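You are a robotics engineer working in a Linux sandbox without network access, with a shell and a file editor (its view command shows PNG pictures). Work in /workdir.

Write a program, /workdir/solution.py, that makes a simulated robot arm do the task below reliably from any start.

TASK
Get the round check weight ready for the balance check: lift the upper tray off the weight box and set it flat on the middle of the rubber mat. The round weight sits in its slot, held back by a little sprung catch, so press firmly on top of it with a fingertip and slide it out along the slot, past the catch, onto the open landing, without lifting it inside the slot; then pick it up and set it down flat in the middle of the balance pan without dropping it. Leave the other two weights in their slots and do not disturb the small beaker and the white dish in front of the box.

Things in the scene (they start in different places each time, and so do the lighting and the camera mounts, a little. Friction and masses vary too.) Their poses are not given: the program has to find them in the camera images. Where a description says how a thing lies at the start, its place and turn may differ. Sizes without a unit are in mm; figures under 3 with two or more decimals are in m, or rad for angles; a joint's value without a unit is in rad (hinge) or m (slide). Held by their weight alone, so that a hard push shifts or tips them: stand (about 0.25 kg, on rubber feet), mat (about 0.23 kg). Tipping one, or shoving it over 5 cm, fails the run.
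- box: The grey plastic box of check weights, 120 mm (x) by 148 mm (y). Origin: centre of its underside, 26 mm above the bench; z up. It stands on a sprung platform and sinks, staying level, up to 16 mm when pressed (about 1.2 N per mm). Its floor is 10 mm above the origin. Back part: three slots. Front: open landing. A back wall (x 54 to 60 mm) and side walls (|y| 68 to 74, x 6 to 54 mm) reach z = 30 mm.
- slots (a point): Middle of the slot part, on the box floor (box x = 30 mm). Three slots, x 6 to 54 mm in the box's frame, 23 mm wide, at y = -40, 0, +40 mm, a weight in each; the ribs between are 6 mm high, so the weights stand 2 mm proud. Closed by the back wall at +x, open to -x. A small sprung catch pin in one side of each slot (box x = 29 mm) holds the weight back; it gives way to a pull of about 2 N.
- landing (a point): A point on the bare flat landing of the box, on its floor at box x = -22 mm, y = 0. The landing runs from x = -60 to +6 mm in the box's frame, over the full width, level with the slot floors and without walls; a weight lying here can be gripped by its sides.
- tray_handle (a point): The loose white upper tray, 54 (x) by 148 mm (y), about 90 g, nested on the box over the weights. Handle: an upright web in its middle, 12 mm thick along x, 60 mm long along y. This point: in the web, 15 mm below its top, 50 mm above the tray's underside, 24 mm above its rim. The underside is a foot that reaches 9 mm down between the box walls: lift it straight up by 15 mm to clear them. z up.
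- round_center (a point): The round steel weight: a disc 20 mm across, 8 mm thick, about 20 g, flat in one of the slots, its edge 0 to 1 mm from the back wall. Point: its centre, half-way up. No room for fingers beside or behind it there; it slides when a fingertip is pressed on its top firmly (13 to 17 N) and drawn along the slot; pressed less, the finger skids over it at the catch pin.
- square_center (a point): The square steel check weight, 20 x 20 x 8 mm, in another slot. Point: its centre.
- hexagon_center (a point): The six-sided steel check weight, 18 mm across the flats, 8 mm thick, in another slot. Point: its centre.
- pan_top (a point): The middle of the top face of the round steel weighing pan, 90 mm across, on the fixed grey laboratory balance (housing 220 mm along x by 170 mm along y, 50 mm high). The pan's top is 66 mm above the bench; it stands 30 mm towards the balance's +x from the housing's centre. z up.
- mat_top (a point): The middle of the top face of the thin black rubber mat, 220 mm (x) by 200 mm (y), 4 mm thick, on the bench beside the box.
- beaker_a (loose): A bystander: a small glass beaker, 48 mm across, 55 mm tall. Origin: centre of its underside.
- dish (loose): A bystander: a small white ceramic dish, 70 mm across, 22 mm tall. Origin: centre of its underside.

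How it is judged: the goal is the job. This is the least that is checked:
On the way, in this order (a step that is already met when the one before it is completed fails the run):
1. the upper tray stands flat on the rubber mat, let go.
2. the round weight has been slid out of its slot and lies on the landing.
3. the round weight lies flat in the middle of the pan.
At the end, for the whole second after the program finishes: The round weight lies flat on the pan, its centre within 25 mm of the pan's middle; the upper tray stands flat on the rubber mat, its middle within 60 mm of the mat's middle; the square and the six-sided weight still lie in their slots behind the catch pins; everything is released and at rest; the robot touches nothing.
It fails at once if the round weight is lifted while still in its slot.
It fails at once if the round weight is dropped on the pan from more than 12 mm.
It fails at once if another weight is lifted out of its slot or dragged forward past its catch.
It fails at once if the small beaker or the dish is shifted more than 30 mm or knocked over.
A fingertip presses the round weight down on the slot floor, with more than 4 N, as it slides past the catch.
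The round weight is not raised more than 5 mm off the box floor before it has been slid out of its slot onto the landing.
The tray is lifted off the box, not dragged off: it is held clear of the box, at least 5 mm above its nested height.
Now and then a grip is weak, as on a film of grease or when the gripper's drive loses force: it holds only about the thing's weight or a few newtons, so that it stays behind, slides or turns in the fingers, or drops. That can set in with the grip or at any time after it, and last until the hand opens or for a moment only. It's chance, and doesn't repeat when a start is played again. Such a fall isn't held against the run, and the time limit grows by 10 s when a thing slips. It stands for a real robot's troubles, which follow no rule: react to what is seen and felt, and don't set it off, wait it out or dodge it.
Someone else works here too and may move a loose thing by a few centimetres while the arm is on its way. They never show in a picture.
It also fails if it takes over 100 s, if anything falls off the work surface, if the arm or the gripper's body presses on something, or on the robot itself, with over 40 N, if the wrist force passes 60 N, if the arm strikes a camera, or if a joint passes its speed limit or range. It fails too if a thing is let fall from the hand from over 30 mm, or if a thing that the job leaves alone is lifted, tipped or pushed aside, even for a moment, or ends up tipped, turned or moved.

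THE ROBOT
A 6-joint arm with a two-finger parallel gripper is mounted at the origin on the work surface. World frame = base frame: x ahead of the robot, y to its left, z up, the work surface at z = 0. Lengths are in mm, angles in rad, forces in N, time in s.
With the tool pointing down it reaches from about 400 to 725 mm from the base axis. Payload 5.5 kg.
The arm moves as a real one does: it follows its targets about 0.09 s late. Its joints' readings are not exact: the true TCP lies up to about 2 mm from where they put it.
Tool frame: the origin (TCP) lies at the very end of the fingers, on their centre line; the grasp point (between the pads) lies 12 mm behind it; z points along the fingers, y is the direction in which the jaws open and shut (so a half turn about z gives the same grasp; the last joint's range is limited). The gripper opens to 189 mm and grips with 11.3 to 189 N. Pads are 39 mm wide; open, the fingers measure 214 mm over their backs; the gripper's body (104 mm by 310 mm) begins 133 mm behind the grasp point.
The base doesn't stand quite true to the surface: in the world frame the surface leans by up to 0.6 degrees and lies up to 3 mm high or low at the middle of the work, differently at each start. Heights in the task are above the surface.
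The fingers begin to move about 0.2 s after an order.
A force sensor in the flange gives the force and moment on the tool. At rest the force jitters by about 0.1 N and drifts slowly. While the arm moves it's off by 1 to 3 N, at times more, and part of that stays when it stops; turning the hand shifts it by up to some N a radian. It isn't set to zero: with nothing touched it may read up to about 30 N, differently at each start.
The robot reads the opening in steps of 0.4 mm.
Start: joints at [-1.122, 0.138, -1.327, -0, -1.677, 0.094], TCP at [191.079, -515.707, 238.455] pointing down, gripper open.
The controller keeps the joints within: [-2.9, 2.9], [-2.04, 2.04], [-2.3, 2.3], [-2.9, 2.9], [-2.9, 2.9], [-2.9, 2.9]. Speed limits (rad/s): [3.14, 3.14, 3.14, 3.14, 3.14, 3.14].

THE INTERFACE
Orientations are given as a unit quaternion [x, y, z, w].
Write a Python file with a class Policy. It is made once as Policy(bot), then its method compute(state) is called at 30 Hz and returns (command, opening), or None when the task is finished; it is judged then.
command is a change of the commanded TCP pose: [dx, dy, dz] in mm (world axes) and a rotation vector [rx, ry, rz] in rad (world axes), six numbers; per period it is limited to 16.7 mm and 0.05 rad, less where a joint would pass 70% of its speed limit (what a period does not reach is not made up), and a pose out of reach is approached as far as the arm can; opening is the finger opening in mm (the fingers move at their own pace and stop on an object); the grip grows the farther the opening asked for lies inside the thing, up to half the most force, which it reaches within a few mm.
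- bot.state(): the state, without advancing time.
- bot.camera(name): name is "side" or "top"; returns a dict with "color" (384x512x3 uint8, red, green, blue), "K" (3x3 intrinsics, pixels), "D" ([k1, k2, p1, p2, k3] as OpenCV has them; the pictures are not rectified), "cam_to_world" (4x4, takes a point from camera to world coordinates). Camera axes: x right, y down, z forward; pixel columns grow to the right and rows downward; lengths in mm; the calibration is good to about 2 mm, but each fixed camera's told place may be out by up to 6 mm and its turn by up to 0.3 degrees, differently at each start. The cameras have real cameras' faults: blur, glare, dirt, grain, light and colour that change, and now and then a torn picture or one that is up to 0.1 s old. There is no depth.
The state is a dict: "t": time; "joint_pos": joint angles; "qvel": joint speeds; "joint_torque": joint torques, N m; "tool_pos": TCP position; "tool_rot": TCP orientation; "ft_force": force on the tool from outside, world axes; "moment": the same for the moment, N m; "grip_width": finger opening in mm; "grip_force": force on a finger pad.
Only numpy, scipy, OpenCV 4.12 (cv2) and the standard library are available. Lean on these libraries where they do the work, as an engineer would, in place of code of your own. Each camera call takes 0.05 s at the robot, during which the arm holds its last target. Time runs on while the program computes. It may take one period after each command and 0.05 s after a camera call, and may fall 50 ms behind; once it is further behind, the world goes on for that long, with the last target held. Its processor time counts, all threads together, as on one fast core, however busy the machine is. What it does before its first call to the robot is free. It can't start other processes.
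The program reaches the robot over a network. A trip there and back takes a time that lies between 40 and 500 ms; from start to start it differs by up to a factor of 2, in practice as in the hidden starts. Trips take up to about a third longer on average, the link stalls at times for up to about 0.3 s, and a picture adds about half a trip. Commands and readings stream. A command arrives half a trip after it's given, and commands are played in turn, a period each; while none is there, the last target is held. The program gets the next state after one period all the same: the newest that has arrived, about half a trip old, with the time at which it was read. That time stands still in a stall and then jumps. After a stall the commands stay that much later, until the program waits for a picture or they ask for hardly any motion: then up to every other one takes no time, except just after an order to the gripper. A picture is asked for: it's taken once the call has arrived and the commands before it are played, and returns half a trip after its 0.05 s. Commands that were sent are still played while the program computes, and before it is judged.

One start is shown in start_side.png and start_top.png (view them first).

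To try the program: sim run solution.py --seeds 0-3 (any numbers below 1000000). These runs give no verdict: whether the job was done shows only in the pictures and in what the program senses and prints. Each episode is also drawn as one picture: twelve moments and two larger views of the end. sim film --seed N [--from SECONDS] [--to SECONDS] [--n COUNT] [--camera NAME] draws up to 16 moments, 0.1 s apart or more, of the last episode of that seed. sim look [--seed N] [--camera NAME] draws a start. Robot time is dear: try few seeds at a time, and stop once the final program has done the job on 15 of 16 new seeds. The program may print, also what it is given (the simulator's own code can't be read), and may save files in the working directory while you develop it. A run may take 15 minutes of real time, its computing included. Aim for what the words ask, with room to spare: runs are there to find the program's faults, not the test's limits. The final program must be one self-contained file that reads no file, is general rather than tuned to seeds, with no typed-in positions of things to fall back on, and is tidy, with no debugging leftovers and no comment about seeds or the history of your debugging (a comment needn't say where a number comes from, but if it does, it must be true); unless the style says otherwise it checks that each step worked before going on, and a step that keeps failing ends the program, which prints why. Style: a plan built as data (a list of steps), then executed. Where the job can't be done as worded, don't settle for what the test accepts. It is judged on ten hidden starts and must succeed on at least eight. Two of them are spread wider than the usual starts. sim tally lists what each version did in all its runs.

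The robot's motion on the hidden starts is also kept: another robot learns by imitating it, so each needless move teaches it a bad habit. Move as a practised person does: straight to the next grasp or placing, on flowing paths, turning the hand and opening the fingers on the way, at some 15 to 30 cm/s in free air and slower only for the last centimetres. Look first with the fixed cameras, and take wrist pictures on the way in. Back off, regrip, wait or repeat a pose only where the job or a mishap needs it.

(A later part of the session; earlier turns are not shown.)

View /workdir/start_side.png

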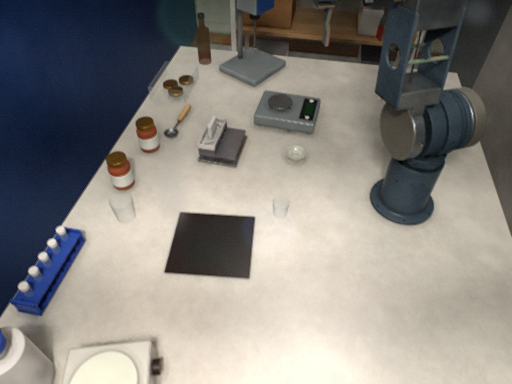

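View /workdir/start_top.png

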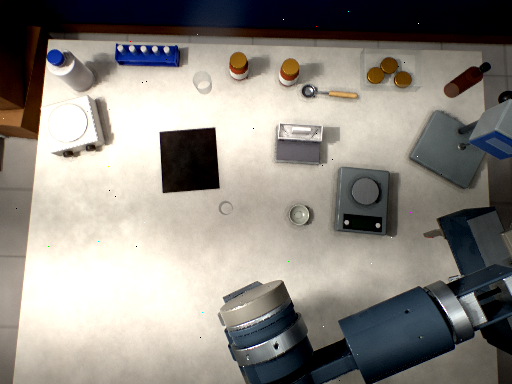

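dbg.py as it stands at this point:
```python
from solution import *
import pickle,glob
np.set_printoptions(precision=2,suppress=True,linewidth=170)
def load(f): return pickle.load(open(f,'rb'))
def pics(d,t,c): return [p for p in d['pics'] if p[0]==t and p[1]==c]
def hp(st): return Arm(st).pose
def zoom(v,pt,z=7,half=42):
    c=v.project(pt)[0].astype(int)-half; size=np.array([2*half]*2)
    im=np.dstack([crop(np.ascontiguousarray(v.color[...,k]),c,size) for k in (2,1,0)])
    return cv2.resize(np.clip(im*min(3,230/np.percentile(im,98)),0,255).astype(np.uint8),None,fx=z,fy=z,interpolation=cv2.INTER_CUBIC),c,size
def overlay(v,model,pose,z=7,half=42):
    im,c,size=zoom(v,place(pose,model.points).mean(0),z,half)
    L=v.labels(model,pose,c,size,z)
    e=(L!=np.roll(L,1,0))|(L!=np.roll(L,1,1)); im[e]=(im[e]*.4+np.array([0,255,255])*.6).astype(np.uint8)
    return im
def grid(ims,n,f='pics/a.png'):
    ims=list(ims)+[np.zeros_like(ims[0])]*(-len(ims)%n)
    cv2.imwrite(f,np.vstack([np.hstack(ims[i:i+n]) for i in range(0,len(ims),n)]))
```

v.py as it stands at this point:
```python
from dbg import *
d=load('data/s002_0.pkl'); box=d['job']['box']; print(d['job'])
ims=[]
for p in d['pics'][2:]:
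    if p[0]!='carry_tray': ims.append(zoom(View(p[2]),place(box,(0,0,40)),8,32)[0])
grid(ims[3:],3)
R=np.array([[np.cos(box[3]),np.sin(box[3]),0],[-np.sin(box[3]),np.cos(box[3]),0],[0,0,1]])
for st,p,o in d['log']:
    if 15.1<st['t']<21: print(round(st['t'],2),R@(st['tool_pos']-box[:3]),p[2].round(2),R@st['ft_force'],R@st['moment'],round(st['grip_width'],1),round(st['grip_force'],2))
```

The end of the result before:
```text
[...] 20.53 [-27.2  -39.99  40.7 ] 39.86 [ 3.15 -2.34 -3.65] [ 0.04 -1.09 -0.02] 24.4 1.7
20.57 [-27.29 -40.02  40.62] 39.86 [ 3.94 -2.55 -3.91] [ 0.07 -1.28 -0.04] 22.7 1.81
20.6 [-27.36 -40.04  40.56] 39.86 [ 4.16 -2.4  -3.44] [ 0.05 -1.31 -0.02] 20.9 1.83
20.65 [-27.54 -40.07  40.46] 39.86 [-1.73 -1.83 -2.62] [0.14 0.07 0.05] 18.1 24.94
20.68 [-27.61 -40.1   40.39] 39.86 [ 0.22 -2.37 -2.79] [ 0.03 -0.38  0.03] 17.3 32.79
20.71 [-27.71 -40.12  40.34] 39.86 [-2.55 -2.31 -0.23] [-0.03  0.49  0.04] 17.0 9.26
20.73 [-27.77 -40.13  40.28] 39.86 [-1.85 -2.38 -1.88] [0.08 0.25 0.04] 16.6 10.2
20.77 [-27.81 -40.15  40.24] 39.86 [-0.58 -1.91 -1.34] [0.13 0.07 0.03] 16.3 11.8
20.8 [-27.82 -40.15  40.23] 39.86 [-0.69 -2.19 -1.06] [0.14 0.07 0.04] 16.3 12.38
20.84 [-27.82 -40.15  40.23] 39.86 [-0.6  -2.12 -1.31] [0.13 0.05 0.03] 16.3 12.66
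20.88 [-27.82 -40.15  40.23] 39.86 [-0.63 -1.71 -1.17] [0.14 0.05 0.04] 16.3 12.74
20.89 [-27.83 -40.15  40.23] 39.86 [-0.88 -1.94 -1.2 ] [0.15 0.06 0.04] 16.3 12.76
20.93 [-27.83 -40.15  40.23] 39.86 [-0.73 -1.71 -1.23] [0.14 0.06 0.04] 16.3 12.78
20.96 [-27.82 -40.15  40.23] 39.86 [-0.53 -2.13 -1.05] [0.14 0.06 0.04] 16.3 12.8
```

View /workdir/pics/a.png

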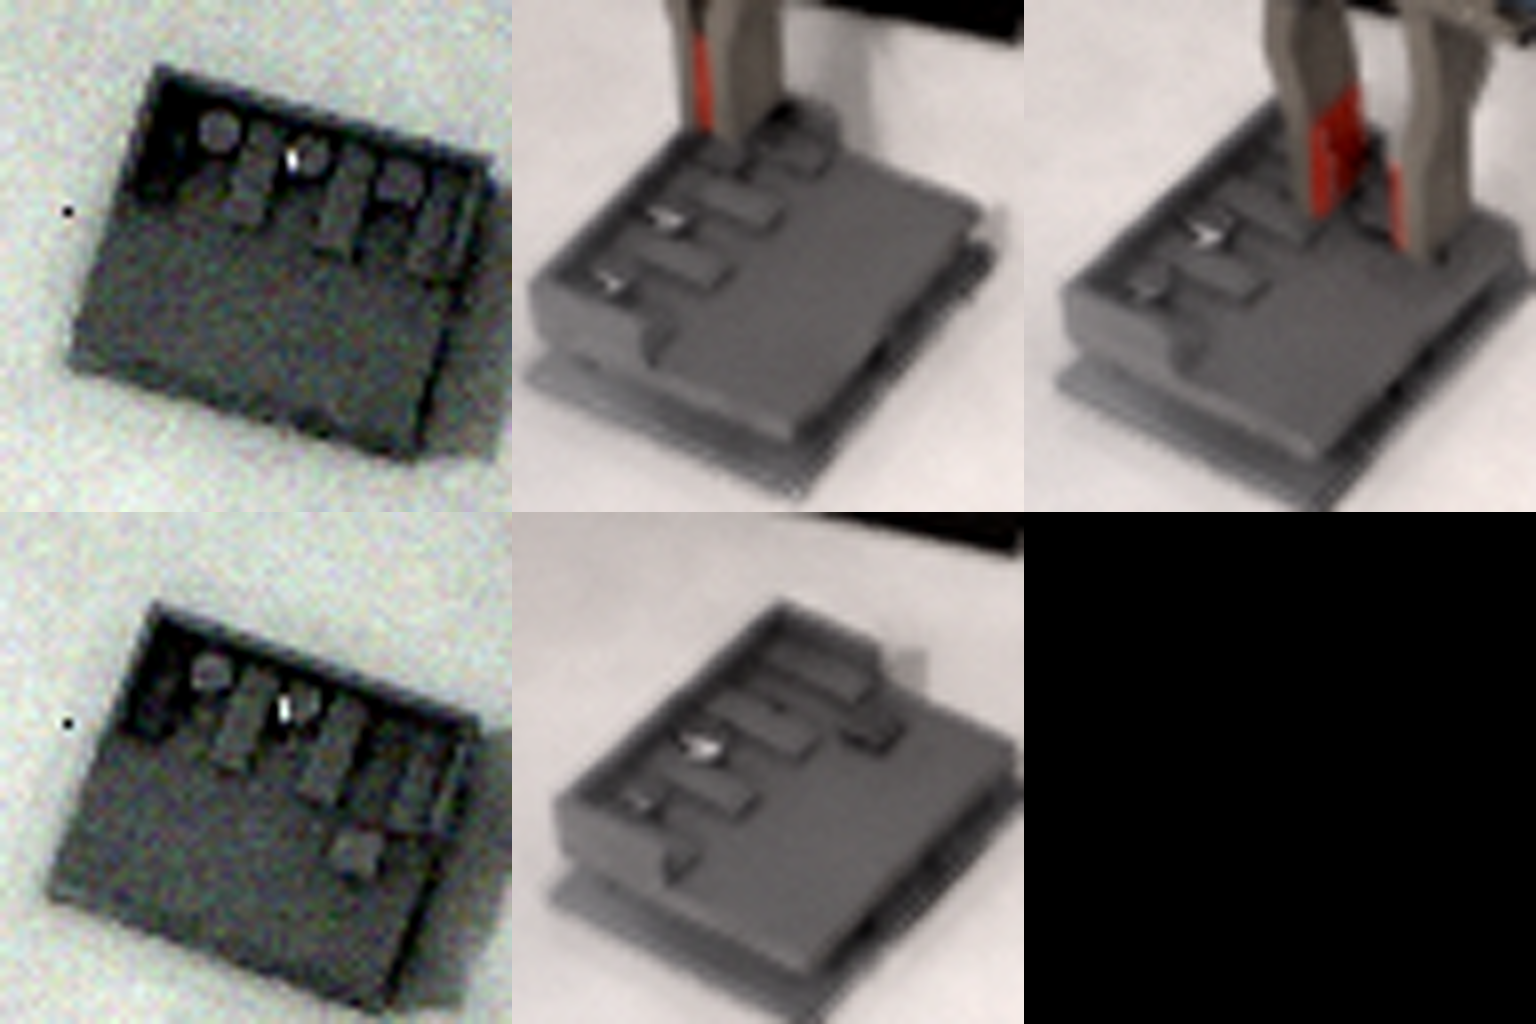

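```bash
cd /workdir; cat > v.py <<'E'
from dbg import *
d=load('data/s002_0.pkl'); box=d['job']['box']
R=np.array([[np.cos(box[3]),np.sin(box[3]),0],[-np.sin(box[3]),np.cos(box[3]),0],[0,0,1]])
q0=None
for st,p,o in d['log']:
    if 18.0<st['t']<20.8 or 4<st['t']<6.6:
        if q0 is None or 18<st['t']<18.03: q0=st['joint_pos']
        print(round(st['t'],2),R@(st['tool_pos']-box[:3]),R@(p-box[:3]),(st['joint_pos']-q0)*1000,st['joint_torque'][[1,2,4]],Rotation.from_quat(st['tool_rot']).apply([0,0,1000])[:2])
E
python3 v.py
```

```text
4.03 [ 40.56  -6.45 130.4 ] [ 35.75  -3.88 118.94] [0. 0. 0. 0. 0. 0.] [-48.98  62.53  -2.99] [0.47 0.11]
4.06 [ 40.53  -6.29 130.41] [ 35.08  -3.55 115.31] [ 0.26 -0.    0.    0.    0.    0.89] [-56.73  52.53  -1.49] [0.47 0.11]
4.09 [ 40.48  -6.03 130.41] [ 34.65  -3.34 111.41] [ 0.67 -0.    0.    0.    0.    2.72] [-70.08  34.86   1.32] [0.47 0.11]
4.12 [ 40.42  -5.75 130.4 ] [ 34.42  -3.23 107.45] [ 1.12 -0.   -0.01  0.    0.01  4.91] [-83.75  17.43   4.49] [0.48 0.11]
4.14 [ 40.3   -5.41 130.03] [ 34.31  -3.17 103.46] [ 1.71 -0.14 -0.93 -0.01  0.87  7.85] [-91.62  12.08   5.21] [0.54 0.09]
4.19 [ 39.56  -4.62 127.33] [34.26 -3.15 99.53] [ 3.23 -1.37 -7.9  -0.    6.75 15.38] [-94.31  15.02   4.67] [0.68 0.1 ]
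4.22 [ 38.97  -4.23 125.32] [34.24 -3.14 95.83] [  4.09  -2.38 -13.22  -0.    11.1   19.48] [-93.33  15.93   4.55] [0.73 0.11]
4.26 [ 37.82  -3.67 121.27] [34.24 -3.14 92.51] [  5.46  -4.08 -23.52   0.01  19.59  25.89] [-91.37  17.41   4.55] [0.61 0.11]
4.28 [ 37.15  -3.4  118.51] [34.24 -3.14 89.76] [  6.17  -4.87 -30.08   0.01  25.2   29.08] [-90.89  18.17   4.53] [0.46 0.12]
4.3 [ 36.73  -3.27 116.56] [34.24 -3.14 87.69] [  6.57  -5.24 -34.45   0.01  29.09  30.85] [-90.79  18.74   4.51] [0.35 0.12]
4.36 [ 35.62  -3.01 109.43] [34.24 -3.14 86.33] [  7.47  -5.53 -49.17   0.02  43.15  34.82] [-85.88  20.9    4.25] [-0.03  0.12]
4.39 [ 35.26  -2.97 105.56] [34.24 -3.14 85.54] [  7.7   -5.53 -56.98   0.01  51.17  35.93] [-75.06  21.19   4.2 ] [0.19 0.12]
4.42 [ 35.1   -2.95 102.01] [34.24 -3.14 85.16] [  7.81  -5.52 -64.13   0.01  58.93  36.52] [-65.57  23.22   3.53] [0.79 0.12]
4.44 [ 35.07  -2.95 100.44] [34.24 -3.14 85.02] [  7.83  -5.52 -67.3    0.01  62.45  36.7 ] [-60.83  23.15   3.62] [1.14 0.13]
4.47 [35.06 -2.95 98.33] [34.24 -3.14 85.  ] [  7.83  -5.54 -71.58   0.01  67.3   36.85] [-52.51  21.37   3.94] [1.72 0.12]
4.53 [35.19 -2.91 93.43] [34.24 -3.14 85.  ] [  7.83  -5.28 -81.18   0.01  78.69  36.98] [-43.34  21.8    3.48] [3.26 0.13]
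4.57 [35.18 -2.91 91.29] [34.24 -3.14 85.  ] [  7.83  -4.69 -84.75   0.01  83.03  37.  ] [-45.43  22.85   3.28] [3.43 0.14]
4.59 [35.1  -2.94 89.95] [34.24 -3.14 85.  ] [  7.83  -4.19 -86.83   0.01  85.48  37.  ] [-46.41  23.27   3.28] [3.3  0.14]
4.62 [34.96 -2.98 88.59] [34.24 -3.14 85.  ] [  7.83  -3.56 -88.79   0.01  87.72  37.  ] [-46.8   23.34   3.38] [2.96 0.13]
4.66 [34.83 -3.02 87.7 ] [34.24 -3.14 85.  ] [  7.83  -3.06 -89.97   0.01  89.02  37.  ] [-46.41  22.93   3.51] [2.57 0.13]
4.69 [34.74 -3.05 87.16] [34.24 -3.14 85.  ] [  7.83  -2.67 -90.57   0.01  89.68  36.99] [-45.77  22.35   3.62] [2.25 0.12]
4.7 [34.73 -3.05 87.07] [34.24 -3.14 85.  ] [  7.83  -2.59 -90.65   0.01  89.78  37.  ] [-45.58  22.2    3.64] [2.19 0.13]
4.73 [34.69 -3.06 86.8 ] [34.24 -3.14 85.  ] [  7.83  -2.31 -90.84   0.01  90.03  37.  ] [-44.99  21.7    3.71] [1.97 0.12]
4.73 [34.69 -3.06 86.8 ] [34.24 -3.14 85.  ] [  7.83  -2.31 -90.84   0.01  90.03  37.  ] [-44.99  21.7    3.71] [1.97 0.12]
4.73 [34.69 -3.06 86.8 ] [34.24 -3.14 85.  ] [  7.83  -2.31 -90.84   0.01  90.03  37.  ] [-44.99  21.7    3.71] [1.97 0.12]
4.73 [34.69 -3.06 86.8 ] [34.24 -3.14 85.  ] [  7.83  -2.31 -90.84   0.01  90.03  37.  ] [-44.99  21.7    3.71] [1.97 0.12]
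4.73 [34.69 -3.06 86.8 ] [34.24 -3.14 85.  ] [  7.83  -2.31 -90.84   0.01  90.03  37.  ] [-44.99  21.7    3.71] [1.97 0.12]
4.92 [34.55 -3.11 86.08] [34.24 -3.14 85.  ] [  7.83  -1.19 -90.88   0.    90.25  37.  ] [-44.59  20.89   3.75] [1.03 0.12]
4.94 [34.53 -3.12 86.01] [34.24 -3.14 85.  ] [  7.83  -1.08 -90.88   0.    90.25  37.  ] [-44.6   20.77   3.74] [0.92 0.11]
4.99 [34.5  -3.12 85.89] [34.24 -3.14 85.  ] [  7.83  -0.89 -90.88   0.01  90.28  37.  ] [-44.61  20.55   3.76] [0.75 0.11]
5.03 [34.48 -3.13 85.82] [34.24 -3.14 85.  ] [  7.83  -0.79 -90.88   0.01  90.29  37.  ] [-44.61  20.41   3.75] [0.66 0.11]
5.06 [34.47 -3.13 85.77] [34.24 -3.14 85.  ] [  7.83  -0.7  -90.88   0.01  90.29  37.  ] [-44.6   20.26   3.75] [0.58 0.11]
5.08 [34.46 -3.13 85.73] [34.24 -3.14 85.  ] [  7.83  -0.64 -90.88   0.01  90.3   37.  ] [-44.6   20.15   3.75] [0.53 0.11]
5.12 [34.45 -3.14 85.69] [34.24 -3.14 85.  ] [  7.83  -0.57 -90.88   0.01  90.31  37.  ] [-44.59  19.96   3.74] [0.46 0.11]
5.16 [34.44 -3.14 85.66] [34.24 -3.14 85.  ] [  7.83  -0.52 -90.88   0.01  90.31  37.  ] [-44.58  19.83   3.74] [0.42 0.11]
5.18 [34.43 -3.14 85.64] [34.24 -3.14 85.  ] [  7.83  -0.49 -90.88   0.    90.31  37.  ] [-44.56  19.71   3.76] [0.39 0.11]
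5.2 [34.43 -3.15 85.63] [34.24 -3.14 85.  ] [  7.83  -0.47 -90.88   0.    90.31  37.  ] [-44.58  19.62   3.77] [0.37 0.11]
5.26 [34.42 -3.15 85.6 ] [34.24 -3.14 85.  ] [  7.83  -0.43 -90.88   0.01  90.31  37.  ] [-44.56  19.39   3.78] [0.33 0.11]
5.29 [34.42 -3.15 85.59] [34.24 -3.14 85.  ] [  7.83  -0.41 -90.88   0.    90.31  37.  ] [-44.57  19.23   3.78] [0.3  0.11]
5.31 [34.42 -3.15 85.58] [34.24 -3.14 85.  ] [  7.83  -0.4  -90.88   0.    90.31  37.  ] [-44.55  19.16   3.77] [0.3  0.11]
5.34 [34.41 -3.15 85.58] [34.24 -3.14 85.  ] [  7.83  -0.39 -90.88   0.    90.31  36.99] [-44.54  19.01   3.78] [0.28 0.11]
5.38 [34.41 -3.15 85.57] [34.24 -3.14 85.  ] [  7.83  -0.38 -90.88   0.    90.31  37.  ] [-44.53  18.82   3.78] [0.27 0.11]
5.42 [34.41 -3.15 85.56] [34.24 -3.14 85.  ] [  7.83  -0.37 -90.88   0.    90.31  36.99] [-44.54  18.64   3.79] [0.26 0.11]
5.46 [34.41 -3.15 85.56] [34.24 -3.14 85.  ] [  7.83  -0.36 -90.88   0.    90.32  37.  ] [-44.41  18.49   3.79] [0.27 0.11]
5.48 [34.44 -3.15 85.57] [34.24 -3.14 85.  ] [  7.83  -0.37 -90.88  -0.    90.36  37.  ] [-44.4   18.36   3.72] [0.32 0.11]
5.52 [34.42 -3.15 85.56] [34.24 -3.14 85.  ] [  7.83  -0.37 -90.89   0.01  90.34  37.01] [-44.37  18.22   3.73] [0.28 0.11]
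5.55 [34.44 -3.14 85.57] [34.24 -3.14 85.  ] [  7.83  -0.37 -90.87   0.    90.36  37.01] [-44.35  18.09   3.72] [0.32 0.11]
5.6 [34.43 -3.14 85.56] [34.24 -3.14 85.  ] [  7.83  -0.37 -90.88   0.    90.35  37.01] [-44.31  17.87   3.73] [0.31 0.11]
5.62 [34.43 -3.14 85.57] [34.24 -3.14 85.12] [  7.83  -0.37 -90.87   0.    90.35  37.01] [-44.28  17.75   3.72] [0.31 0.11]
5.66 [34.43 -3.15 85.56] [34.24 -3.14 85.44] [  7.83  -0.37 -90.88   0.    90.35  37.01] [-44.26  17.59   3.73] [0.31 0.11]
5.69 [34.43 -3.14 85.57] [34.24 -3.14 86.15] [  7.83  -0.37 -90.87   0.    90.35  37.01] [-44.23  17.45   3.72] [0.31 0.11]
5.72 [34.43 -3.15 85.57] [34.24 -3.14 87.39] [  7.83  -0.37 -90.88   0.    90.35  37.01] [-44.21  17.29   3.72] [0.31 0.11]
5.76 [34.43 -3.14 85.57] [34.24 -3.14 89.34] [  7.83  -0.37 -90.88   0.    90.35  37.01] [-44.18  17.14   3.74] [0.31 0.11]
5.79 [34.43 -3.15 85.56] [34.24 -3.14 92.01] [  7.83  -0.37 -90.88   0.    90.35  37.01] [-44.15  16.99   3.74] [0.31 0.11]
5.83 [34.43 -3.15 85.57] [34.24 -3.14 95.51] [  7.83  -0.37 -90.87   0.    90.35  37.01] [-44.14  16.86   3.72] [0.31 0.11]
5.86 [34.43 -3.15 85.57] [34.25 -3.15 99.7 ] [  7.83  -0.37 -90.88   0.    90.35  37.01] [-44.1   16.69   3.74] [0.31 0.11]
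5.89 [34.37 -3.16 85.51] [ 34.3   -3.35 104.28] [  7.83  -0.38 -91.01   0.    90.37  37.01] [-44.06  19.2    3.73] [0.21 0.11]
5.92 [34.19 -3.22 85.34] [ 34.46  -3.92 108.96] [  7.83  -0.37 -91.33   0.    90.37  37.01] [-44.15  20.87   3.69] [-0.13  0.11]
5.96 [34.12 -3.24 85.27] [ 34.77  -5.07 113.48] [  7.83  -0.37 -91.48   0.    90.37  37.01] [-44.87  20.94   3.36] [-0.27  0.11]
5.99 [34.12 -3.24 85.27] [ 35.3   -7.03 117.58] [  7.83  -0.38 -91.48   0.    90.37  37.01] [-46.69  23.36   2.55] [-0.26  0.1 ]
6.03 [34.12 -3.24 85.27] [ 36.11  -9.99 121.06] [  7.83  -0.37 -91.48   0.    90.37  37.01] [-50.42  29.47   0.69] [-0.27  0.1 ]
6.06 [34.12 -3.24 85.27] [ 37.2  -14.01 123.93] [  7.83  -0.37 -91.48   0.01  90.37  37.01] [-56.81  40.07  -2.68] [-0.27  0.11]
6.08 [34.09 -3.25 85.27] [ 38.57 -19.05 126.22] [  7.83  -0.37 -91.47   0.    90.3   37.01] [-63.65  51.66  -5.68] [-0.33  0.1 ]
6.12 [32.85 -3.62 85.31] [ 40.2  -25.07 127.89] [  7.83  -0.33 -91.34   0.02  87.44  37.01] [-79.36  73.36  -6.23] [-3.1   0.11]
6.16 [31.33 -4.08 86.26] [ 42.09 -32.   128.99] [  7.83  -0.32 -89.43   0.02  81.89  37.01] [-95.66  77.21  -4.78] [-6.75  0.09]
6.18 [30.49 -4.34 87.78] [ 44.18 -39.68 129.61] [  7.83  -0.34 -86.39   0.02  76.51  37.01] [-105.76   77.61   -4.35] [-9.08  0.07]
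6.22 [29.96 -4.5  91.99] [ 46.41 -47.89 129.91] [  7.83  -1.2  -78.97   0.02  66.38  37.01] [-105.28   77.29   -4.33] [-10.92   0.06]
6.26 [30.23 -4.42 96.68] [ 48.74 -56.47 130.  ] [  7.83  -2.65 -71.32   0.01  57.59  37.01] [-101.     74.56   -4.31] [-10.61   0.06]
6.29 [ 30.85  -4.27 101.99] [ 51.13 -65.26 130.  ] [  7.75  -4.43 -62.83   0.04  48.56  36.94] [-96.64  71.78  -4.21] [-9.38  0.1 ]
6.33 [ 31.75  -4.65 107.42] [ 53.54 -74.11 130.  ] [  6.74  -6.22 -54.13   0.04  39.72  34.58] [-92.94  69.37  -4.04] [-7.72  0.11]
6.36 [ 32.85  -5.94 112.55] [ 55.94 -82.96 130.  ] [  4.25  -7.78 -45.74   0.04  31.47  29.52] [-90.2   67.66  -3.83] [-6.03  0.13]
6.4 [ 34.49  -9.07 118.12] [ 58.35 -91.81 130.  ] [ -1.3   -9.1  -36.21   0.05  22.44  20.25] [-88.39  66.64  -3.64] [-4.19  0.17]
6.41 [ 34.85  -9.91 119.09] [  60.75 -100.66  130.  ] [ -2.75  -9.27 -34.45   0.05  20.84  17.97] [-88.3   66.6   -3.63] [-3.88  0.17]
6.43 [ 35.99 -12.87 121.74] [  63.16 -109.51  130.  ] [ -7.79  -9.55 -29.49   0.04  16.42  10.24] [-87.45  66.12  -3.5 ] [-3.05  0.18]
6.5 [ 39.5  -23.61 127.07] [  65.56 -118.35  130.  ] [-25.8   -9.53 -18.75   0.04   7.75 -16.27] [-56.64  68.6   -3.42] [-0.99  0.18]
6.53 [ 41.07 -28.59 128.75] [  67.97 -127.2   130.  ] [-34.1   -9.53 -15.37   0.04   5.52 -28.44] [-40.23  69.08  -3.41] [0.16 0.14]
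6.56 [ 43.41 -35.88 130.63] [  70.37 -136.05  130.  ] [-46.24  -8.97 -10.9    0.03   3.22 -46.23] [-35.58  66.98  -3.4 ] [1.76 0.05]
6.58 [ 45.23 -41.77 131.55] [  72.78 -144.9   130.  ] [-56.02  -7.83  -7.61   0.02   1.96 -60.53] [-36.54  67.33  -3.55] [ 2.65 -0.02]
18.02 [-21.72 -39.99  32.18] [-34.   -40.    33.25] [0. 0. 0. 0. 0. 0.] [-74.35   9.44   1.78] [-0.54  0.05]
18.04 [-22.85 -39.99  32.19] [-34.   -40.    33.37] [ 0.52 -2.87 -3.37  0.    0.51  0.52] [-74.16   9.44   1.79] [-0.54  0.05]
18.08 [-24.72 -39.99  32.2 ] [-34.   -40.    33.68] [ 1.39 -7.64 -8.99  0.    1.34  1.39] [-73.84   9.44   1.78] [-0.54  0.05]
18.12 [-26.22 -39.99  32.2 ] [-34.   -40.    34.32] [  2.09 -11.46 -13.46   0.     2.     2.09] [-73.47   9.49   1.79] [-0.54  0.05]
18.15 [-27.71 -39.98  32.21] [-34.   -40.    35.29] [  2.79 -15.22 -17.86   0.     2.62   2.78] [-72.35   9.86   1.81] [-0.55  0.05]
18.18 [-28.77 -39.98  32.22] [-34.  -40.   36.6] [  3.29 -17.93 -21.     0.     3.05   3.27] [-71.2   10.3    1.85] [-0.57  0.05]
18.22 [-30.37 -39.98  32.23] [-34.   -40.    38.13] [  4.05 -21.95 -25.67   0.01   3.65   4.01] [-69.69  10.87   1.91] [-0.61  0.06]
18.25 [-31.4  -39.98  32.25] [-34.   -40.    39.79] [  4.54 -24.54 -28.66   0.01   4.02   4.48] [-68.7   11.28   1.96] [-0.64  0.06]
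18.28 [-32.15 -39.98  32.25] [-34.   -40.    41.45] [  4.91 -26.44 -30.85   0.     4.29   4.82] [-68.15  11.57   1.95] [-0.67  0.05]
18.3 [-32.43 -39.97  32.26] [-34.   -40.    43.12] [  5.04 -27.12 -31.64   0.01   4.39   4.95] [-68.22  11.57   1.94] [-0.67  0.06]
18.35 [-32.89 -39.97  32.26] [-34.   -40.    44.75] [  5.26 -28.31 -33.03   0.01   4.59   5.16] [-69.6   11.43   1.8 ] [-0.66  0.05]
18.38 [-32.99 -39.97  32.29] [-34.   -40.    46.17] [  5.31 -28.64 -33.33   0.     4.6    5.22] [-71.1   11.64   1.39] [-0.63  0.05]
18.41 [-32.97 -39.96  32.38] [-34.   -40.    47.32] [  5.32 -28.81 -33.35   0.     4.59   5.25] [-72.15  12.99   0.6 ] [-0.49  0.05]
18.43 [-32.95 -39.96  32.44] [-34.   -40.    48.13] [  5.32 -28.94 -33.36   0.     4.57   5.27] [-72.53  14.98  -0.15] [-0.39  0.04]
18.48 [-32.85 -39.93  32.82] [-34.   -40.    48.61] [  5.32 -29.65 -33.39   0.     4.42   5.36] [-75.24  25.64  -4.06] [0.15 0.03]
18.52 [-32.99 -39.97  33.24] [-34.  -40.   48.8] [  5.32 -30.37 -33.36   0.     3.7    5.37] [-74.76  33.81  -5.69] [0.18 0.03]
18.55 [-33.35 -40.05  33.79] [-34.   -40.    48.86] [  5.33 -31.36 -33.35   0.03   2.37   5.37] [-74.03  42.85  -6.75] [-0.16  0.07]
18.58 [-34.24 -40.29  34.41] [-33.91 -40.    48.89] [  5.33 -32.5  -33.36   0.03  -0.17   5.37] [-73.9   52.14  -6.18] [-1.58  0.1 ]
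18.62 [-35.44 -40.62  35.07] [-33.61 -40.    48.99] [  5.33 -33.69 -33.37   0.04  -3.42   5.37] [-74.05  61.35  -5.67] [-3.64  0.15]
18.65 [-36.55 -40.92  35.9 ] [-33.   -40.    49.19] [  5.33 -34.82 -32.95   0.04  -6.98   5.37] [-76.53  62.06  -4.99] [-5.65  0.2 ]
18.68 [-37.19 -41.09  37.06] [-32.08 -40.    49.49] [  5.33 -35.95 -31.83   0.05 -10.45   5.37] [-76.02  61.71  -4.73] [-6.87  0.23]
18.71 [-37.46 -41.17  38.  ] [-30.97 -40.    49.86] [  5.33 -36.76 -30.8    0.05 -12.83   5.37] [-75.69  61.48  -4.6 ] [-7.4   0.25]
18.73 [-37.64 -41.22  38.91] [-29.87 -40.    50.23] [  5.32 -37.51 -29.75   0.05 -14.97   5.37] [-75.53  61.47  -4.48] [-7.75  0.25]
18.76 [-37.77 -41.25  39.73] [-28.96 -40.    50.53] [  5.33 -38.16 -28.79   0.05 -16.85   5.37] [-75.51  61.55  -4.36] [-8.02  0.26]
18.82 [-37.98 -41.31  41.09] [-28.37 -40.    50.73] [  5.33 -39.21 -27.18   0.05 -19.95   5.37] [-75.72  61.84  -4.13] [-8.46  0.27]
18.85 [-38.06 -41.33  41.48] [-28.09 -40.    50.83] [  5.33 -39.49 -26.68   0.05 -20.91   5.37] [-75.87  62.53  -4.15] [-8.63  0.28]
18.88 [-38.07 -41.33  41.69] [-28.   -40.    50.86] [  5.33 -39.52 -26.28   0.06 -21.47   5.37] [-72.25  63.96  -4.24] [-8.77  0.29]
18.92 [-38.02 -41.31  41.98] [-28.   -40.    50.86] [  5.32 -39.5  -25.64   0.06 -22.17   5.37] [-63.54  68.57  -4.02] [-8.85  0.29]
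18.95 [-37.73 -41.23  42.76] [-28.   -40.    50.86] [  5.33 -39.49 -24.02   0.07 -23.64   5.37] [-48.43  71.11  -3.21] [-8.69  0.3 ]
18.97 [-37.33 -41.12  43.37] [-28.   -40.    50.86] [  5.32 -39.49 -22.73   0.07 -24.44   5.37] [-38.36  71.5   -3.19] [-8.22  0.29]
18.97 [-37.33 -41.12  43.37] [-28.   -40.    50.86] [  5.32 -39.49 -22.73   0.07 -24.44   5.37] [-38.36  71.5   -3.19] [-8.22  0.29]
18.97 [-37.33 -41.12  43.37] [-28.   -40.    50.86] [  5.32 -39.49 -22.73   0.07 -24.44   5.37] [-38.36  71.5   -3.19] [-8.22  0.29]
18.97 [-37.33 -41.12  43.37] [-28.   -40.    50.86] [  5.32 -39.49 -22.73   0.07 -24.44   5.37] [-38.36  71.5   -3.19] [-8.22  0.29]
18.97 [-37.33 -41.12  43.37] [-28.   -40.    50.86] [  5.32 -39.49 -22.73   0.07 -24.44   5.37] [-38.36  71.5   -3.19] [-8.22  0.29]
19.15 [-29.63 -39.01  49.9 ] [-28.   -40.    50.86] [  5.33 -33.13  -1.78   0.07 -31.28   5.37] [-34.52  64.88  -3.92] [-0.46  0.11]
19.18 [-29.1  -38.87  50.31] [-28.   -40.    50.75] [  5.33 -32.42  -0.1    0.07 -31.92   5.37] [-34.43  65.36  -3.85] [-0.13  0.11]
19.61 [-28.03 -39.89  51.22] [-28.   -40.    50.44] [  3.04 -31.02   3.4    0.07 -33.81   5.37] [-33.65  66.85  -3.72] [0.08 0.1 ]
19.63 [-28.01 -39.94  51.23] [-28.  -40.   49.8] [  2.95 -31.     3.44   0.07 -33.83   5.37] [-33.65  66.85  -3.71] [0.07 0.1 ]
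19.66 [-28.   -39.99  51.23] [-28.   -40.    48.83] [  2.87 -30.98   3.47   0.07 -33.85   5.37] [-33.64  66.85  -3.72] [0.06 0.1 ]
19.71 [-27.97 -40.06  51.24] [-28.   -40.    47.52] [  2.73 -30.95   3.53   0.07 -33.89   5.37] [-33.65  66.86  -3.71] [0.06 0.1 ]
19.74 [-27.96 -40.09  51.25] [-28.   -40.    45.99] [  2.67 -30.93   3.56   0.07 -33.9    5.37] [-33.45  66.72  -3.67] [0.05 0.1 ]
19.77 [-27.96 -40.12  51.23] [-28.   -40.    44.35] [  2.62 -30.89   3.56   0.07 -33.9    5.37] [-33.13  65.75  -3.29] [0.02 0.1 ]
19.8 [-27.98 -40.14  51.18] [-28.   -40.    42.87] [  2.59 -30.82   3.56   0.07 -33.9    5.37] [-32.75  63.95  -2.62] [-0.06  0.1 ]
19.83 [-28.03 -40.17  51.07] [-28.   -40.    41.64] [  2.56 -30.61   3.56   0.07 -33.9    5.37] [-32.25  59.65  -0.97] [-0.27  0.11]
19.87 [-28.11 -40.21  50.85] [-28.   -40.    40.75] [  2.54 -30.21   3.57   0.07 -33.9    5.37] [-31.92  53.04   1.72] [-0.66  0.12]
19.91 [-28.23 -40.25  50.39] [-28.   -40.    40.19] [  2.52 -29.4    3.55   0.07 -33.72   5.37] [-31.74  41.54   5.38] [-1.31  0.14]
19.94 [-27.59 -40.08  49.89] [-28.   -40.    39.94] [  2.51 -28.49   3.56   0.07 -31.88   5.37] [-32.24  30.35   5.14] [-0.36  0.11]
19.98 [-26.32 -39.74  49.29] [-28.   -40.    39.86] [  2.5  -27.43   3.56   0.07 -28.57   5.37] [-32.99  18.37   4.32] [1.88 0.06]
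20.01 [-25.06 -39.4   48.47] [-28.   -40.    39.86] [  2.5  -26.37   3.08   0.07 -24.69   5.37] [-31.52  16.57   3.34] [ 4.21 -0.01]
20.04 [-24.55 -39.26  47.19] [-28.   -40.    39.86] [  2.5  -25.33   1.62   0.07 -21.17   5.37] [-33.39  18.22   3.14] [ 5.24 -0.03]
20.07 [-24.58 -39.27  46.11] [-28.   -40.    39.86] [  2.5  -24.6    0.21   0.07 -19.06   5.37] [-34.62  19.47   3.27] [ 5.22 -0.03]
20.1 [-24.92 -39.36  44.73] [-28.   -40.    39.86] [  2.5  -23.79  -1.69   0.07 -16.92   5.37] [-35.78  20.67   3.46] [ 4.64 -0.01]
20.14 [-25.48 -39.51  43.37] [-28.   -40.    39.86] [  2.5  -23.1   -3.72   0.08 -15.17   5.37] [-36.16  21.26   3.58] [3.66 0.02]
20.18 [-25.9  -39.63  42.62] [-28.   -40.    39.86] [  2.5  -22.81  -4.95   0.07 -14.36   5.37] [-35.72  21.13   3.65] [2.96 0.03]
20.21 [-26.25 -39.72  42.13] [-28.   -40.    39.86] [  2.5  -22.7   -5.85   0.07 -13.9    5.37] [-35.06  20.78   3.73] [2.42 0.05]
20.24 [-26.5  -39.79  41.8 ] [-28.   -40.    39.86] [  2.5  -22.69  -6.52   0.07 -13.57   5.38] [-34.82  20.34   3.68] [2.06 0.05]
20.25 [-26.51 -39.79  41.76] [-28.   -40.    39.86] [  2.5  -22.7   -6.63   0.07 -13.44   5.37] [-34.95  19.24   3.29] [2.09 0.05]
20.28 [-26.49 -39.79  41.6 ] [-28.   -40.    39.86] [  2.5  -22.7   -6.97   0.07 -12.98   5.37] [-35.35  18.29   3.  ] [2.22 0.04]
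20.32 [-26.52 -39.8   41.41] [-28.   -40.    39.86] [  2.51 -22.71  -7.35   0.07 -12.56   5.37] [-35.67  17.57   2.56] [2.27 0.04]
20.35 [-26.54 -39.82  41.32] [-28.   -40.    39.86] [  2.5  -22.71  -7.55   0.05 -12.34   5.38] [-35.83  17.27   2.36] [2.29 0.02]
20.41 [-26.71 -39.86  41.1 ] [-28.   -40.    39.86] [  2.5  -22.71  -8.01   0.05 -12.12   5.38] [-36.15  17.09   2.32] [2.05 0.03]
20.44 [-26.85 -39.9   40.98] [-28.   -40.    39.86] [  2.5  -22.71  -8.26   0.05 -12.09   5.38] [-36.31  17.22   2.36] [1.82 0.03]
20.48 [-26.99 -39.94  40.86] [-28.   -40.    39.86] [  2.5  -22.71  -8.5    0.05 -12.08   5.39] [-36.47  17.14   2.36] [1.6  0.04]
20.51 [-27.11 -39.97  40.76] [-28.   -40.    39.86] [  2.5  -22.71  -8.71   0.05 -12.08   5.71] [-36.63  17.04   2.36] [1.38 0.05]
20.53 [-27.2  -39.99  40.7 ] [-28.   -40.    39.86] [  2.5  -22.71  -8.85   0.05 -12.09   5.77] [-36.76  17.05   2.35] [1.24 0.05]
20.57 [-27.29 -40.02  40.62] [-28.   -40.    39.86] [  2.5  -22.71  -9.01   0.05 -12.08   5.77] [-36.91  16.9    2.35] [1.09 0.05]
20.6 [-27.36 -40.04  40.56] [-28.   -40.    39.86] [  2.5  -22.71  -9.14   0.04 -12.08   5.76] [-37.09  16.84   2.37] [0.96 0.05]
20.65 [-27.54 -40.07  40.46] [-28.   -40.    39.86] [  2.51 -22.72  -9.35   0.07 -12.18   5.75] [-37.32  18.22   2.35] [0.65 0.09]
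20.68 [-27.61 -40.1   40.39] [-28.   -40.    39.86] [  2.5  -22.72  -9.5    0.06 -12.15   5.75] [-37.45  18.03   2.35] [0.53 0.08]
20.71 [-27.71 -40.12  40.34] [-28.   -40.    39.86] [  2.5  -22.73  -9.62   0.07 -12.22   5.76] [-37.6   17.99   2.35] [0.36 0.09]
20.73 [-27.77 -40.13  40.28] [-28.   -40.    39.86] [  2.51 -22.71  -9.72   0.07 -12.19   5.76] [-37.6   18.62   2.35] [0.26 0.1 ]
20.77 [-27.81 -40.15  40.24] [-28.   -40.    39.86] [  2.51 -22.71  -9.8    0.07 -12.18   5.76] [-37.59  18.2    2.34] [0.2 0.1]
```

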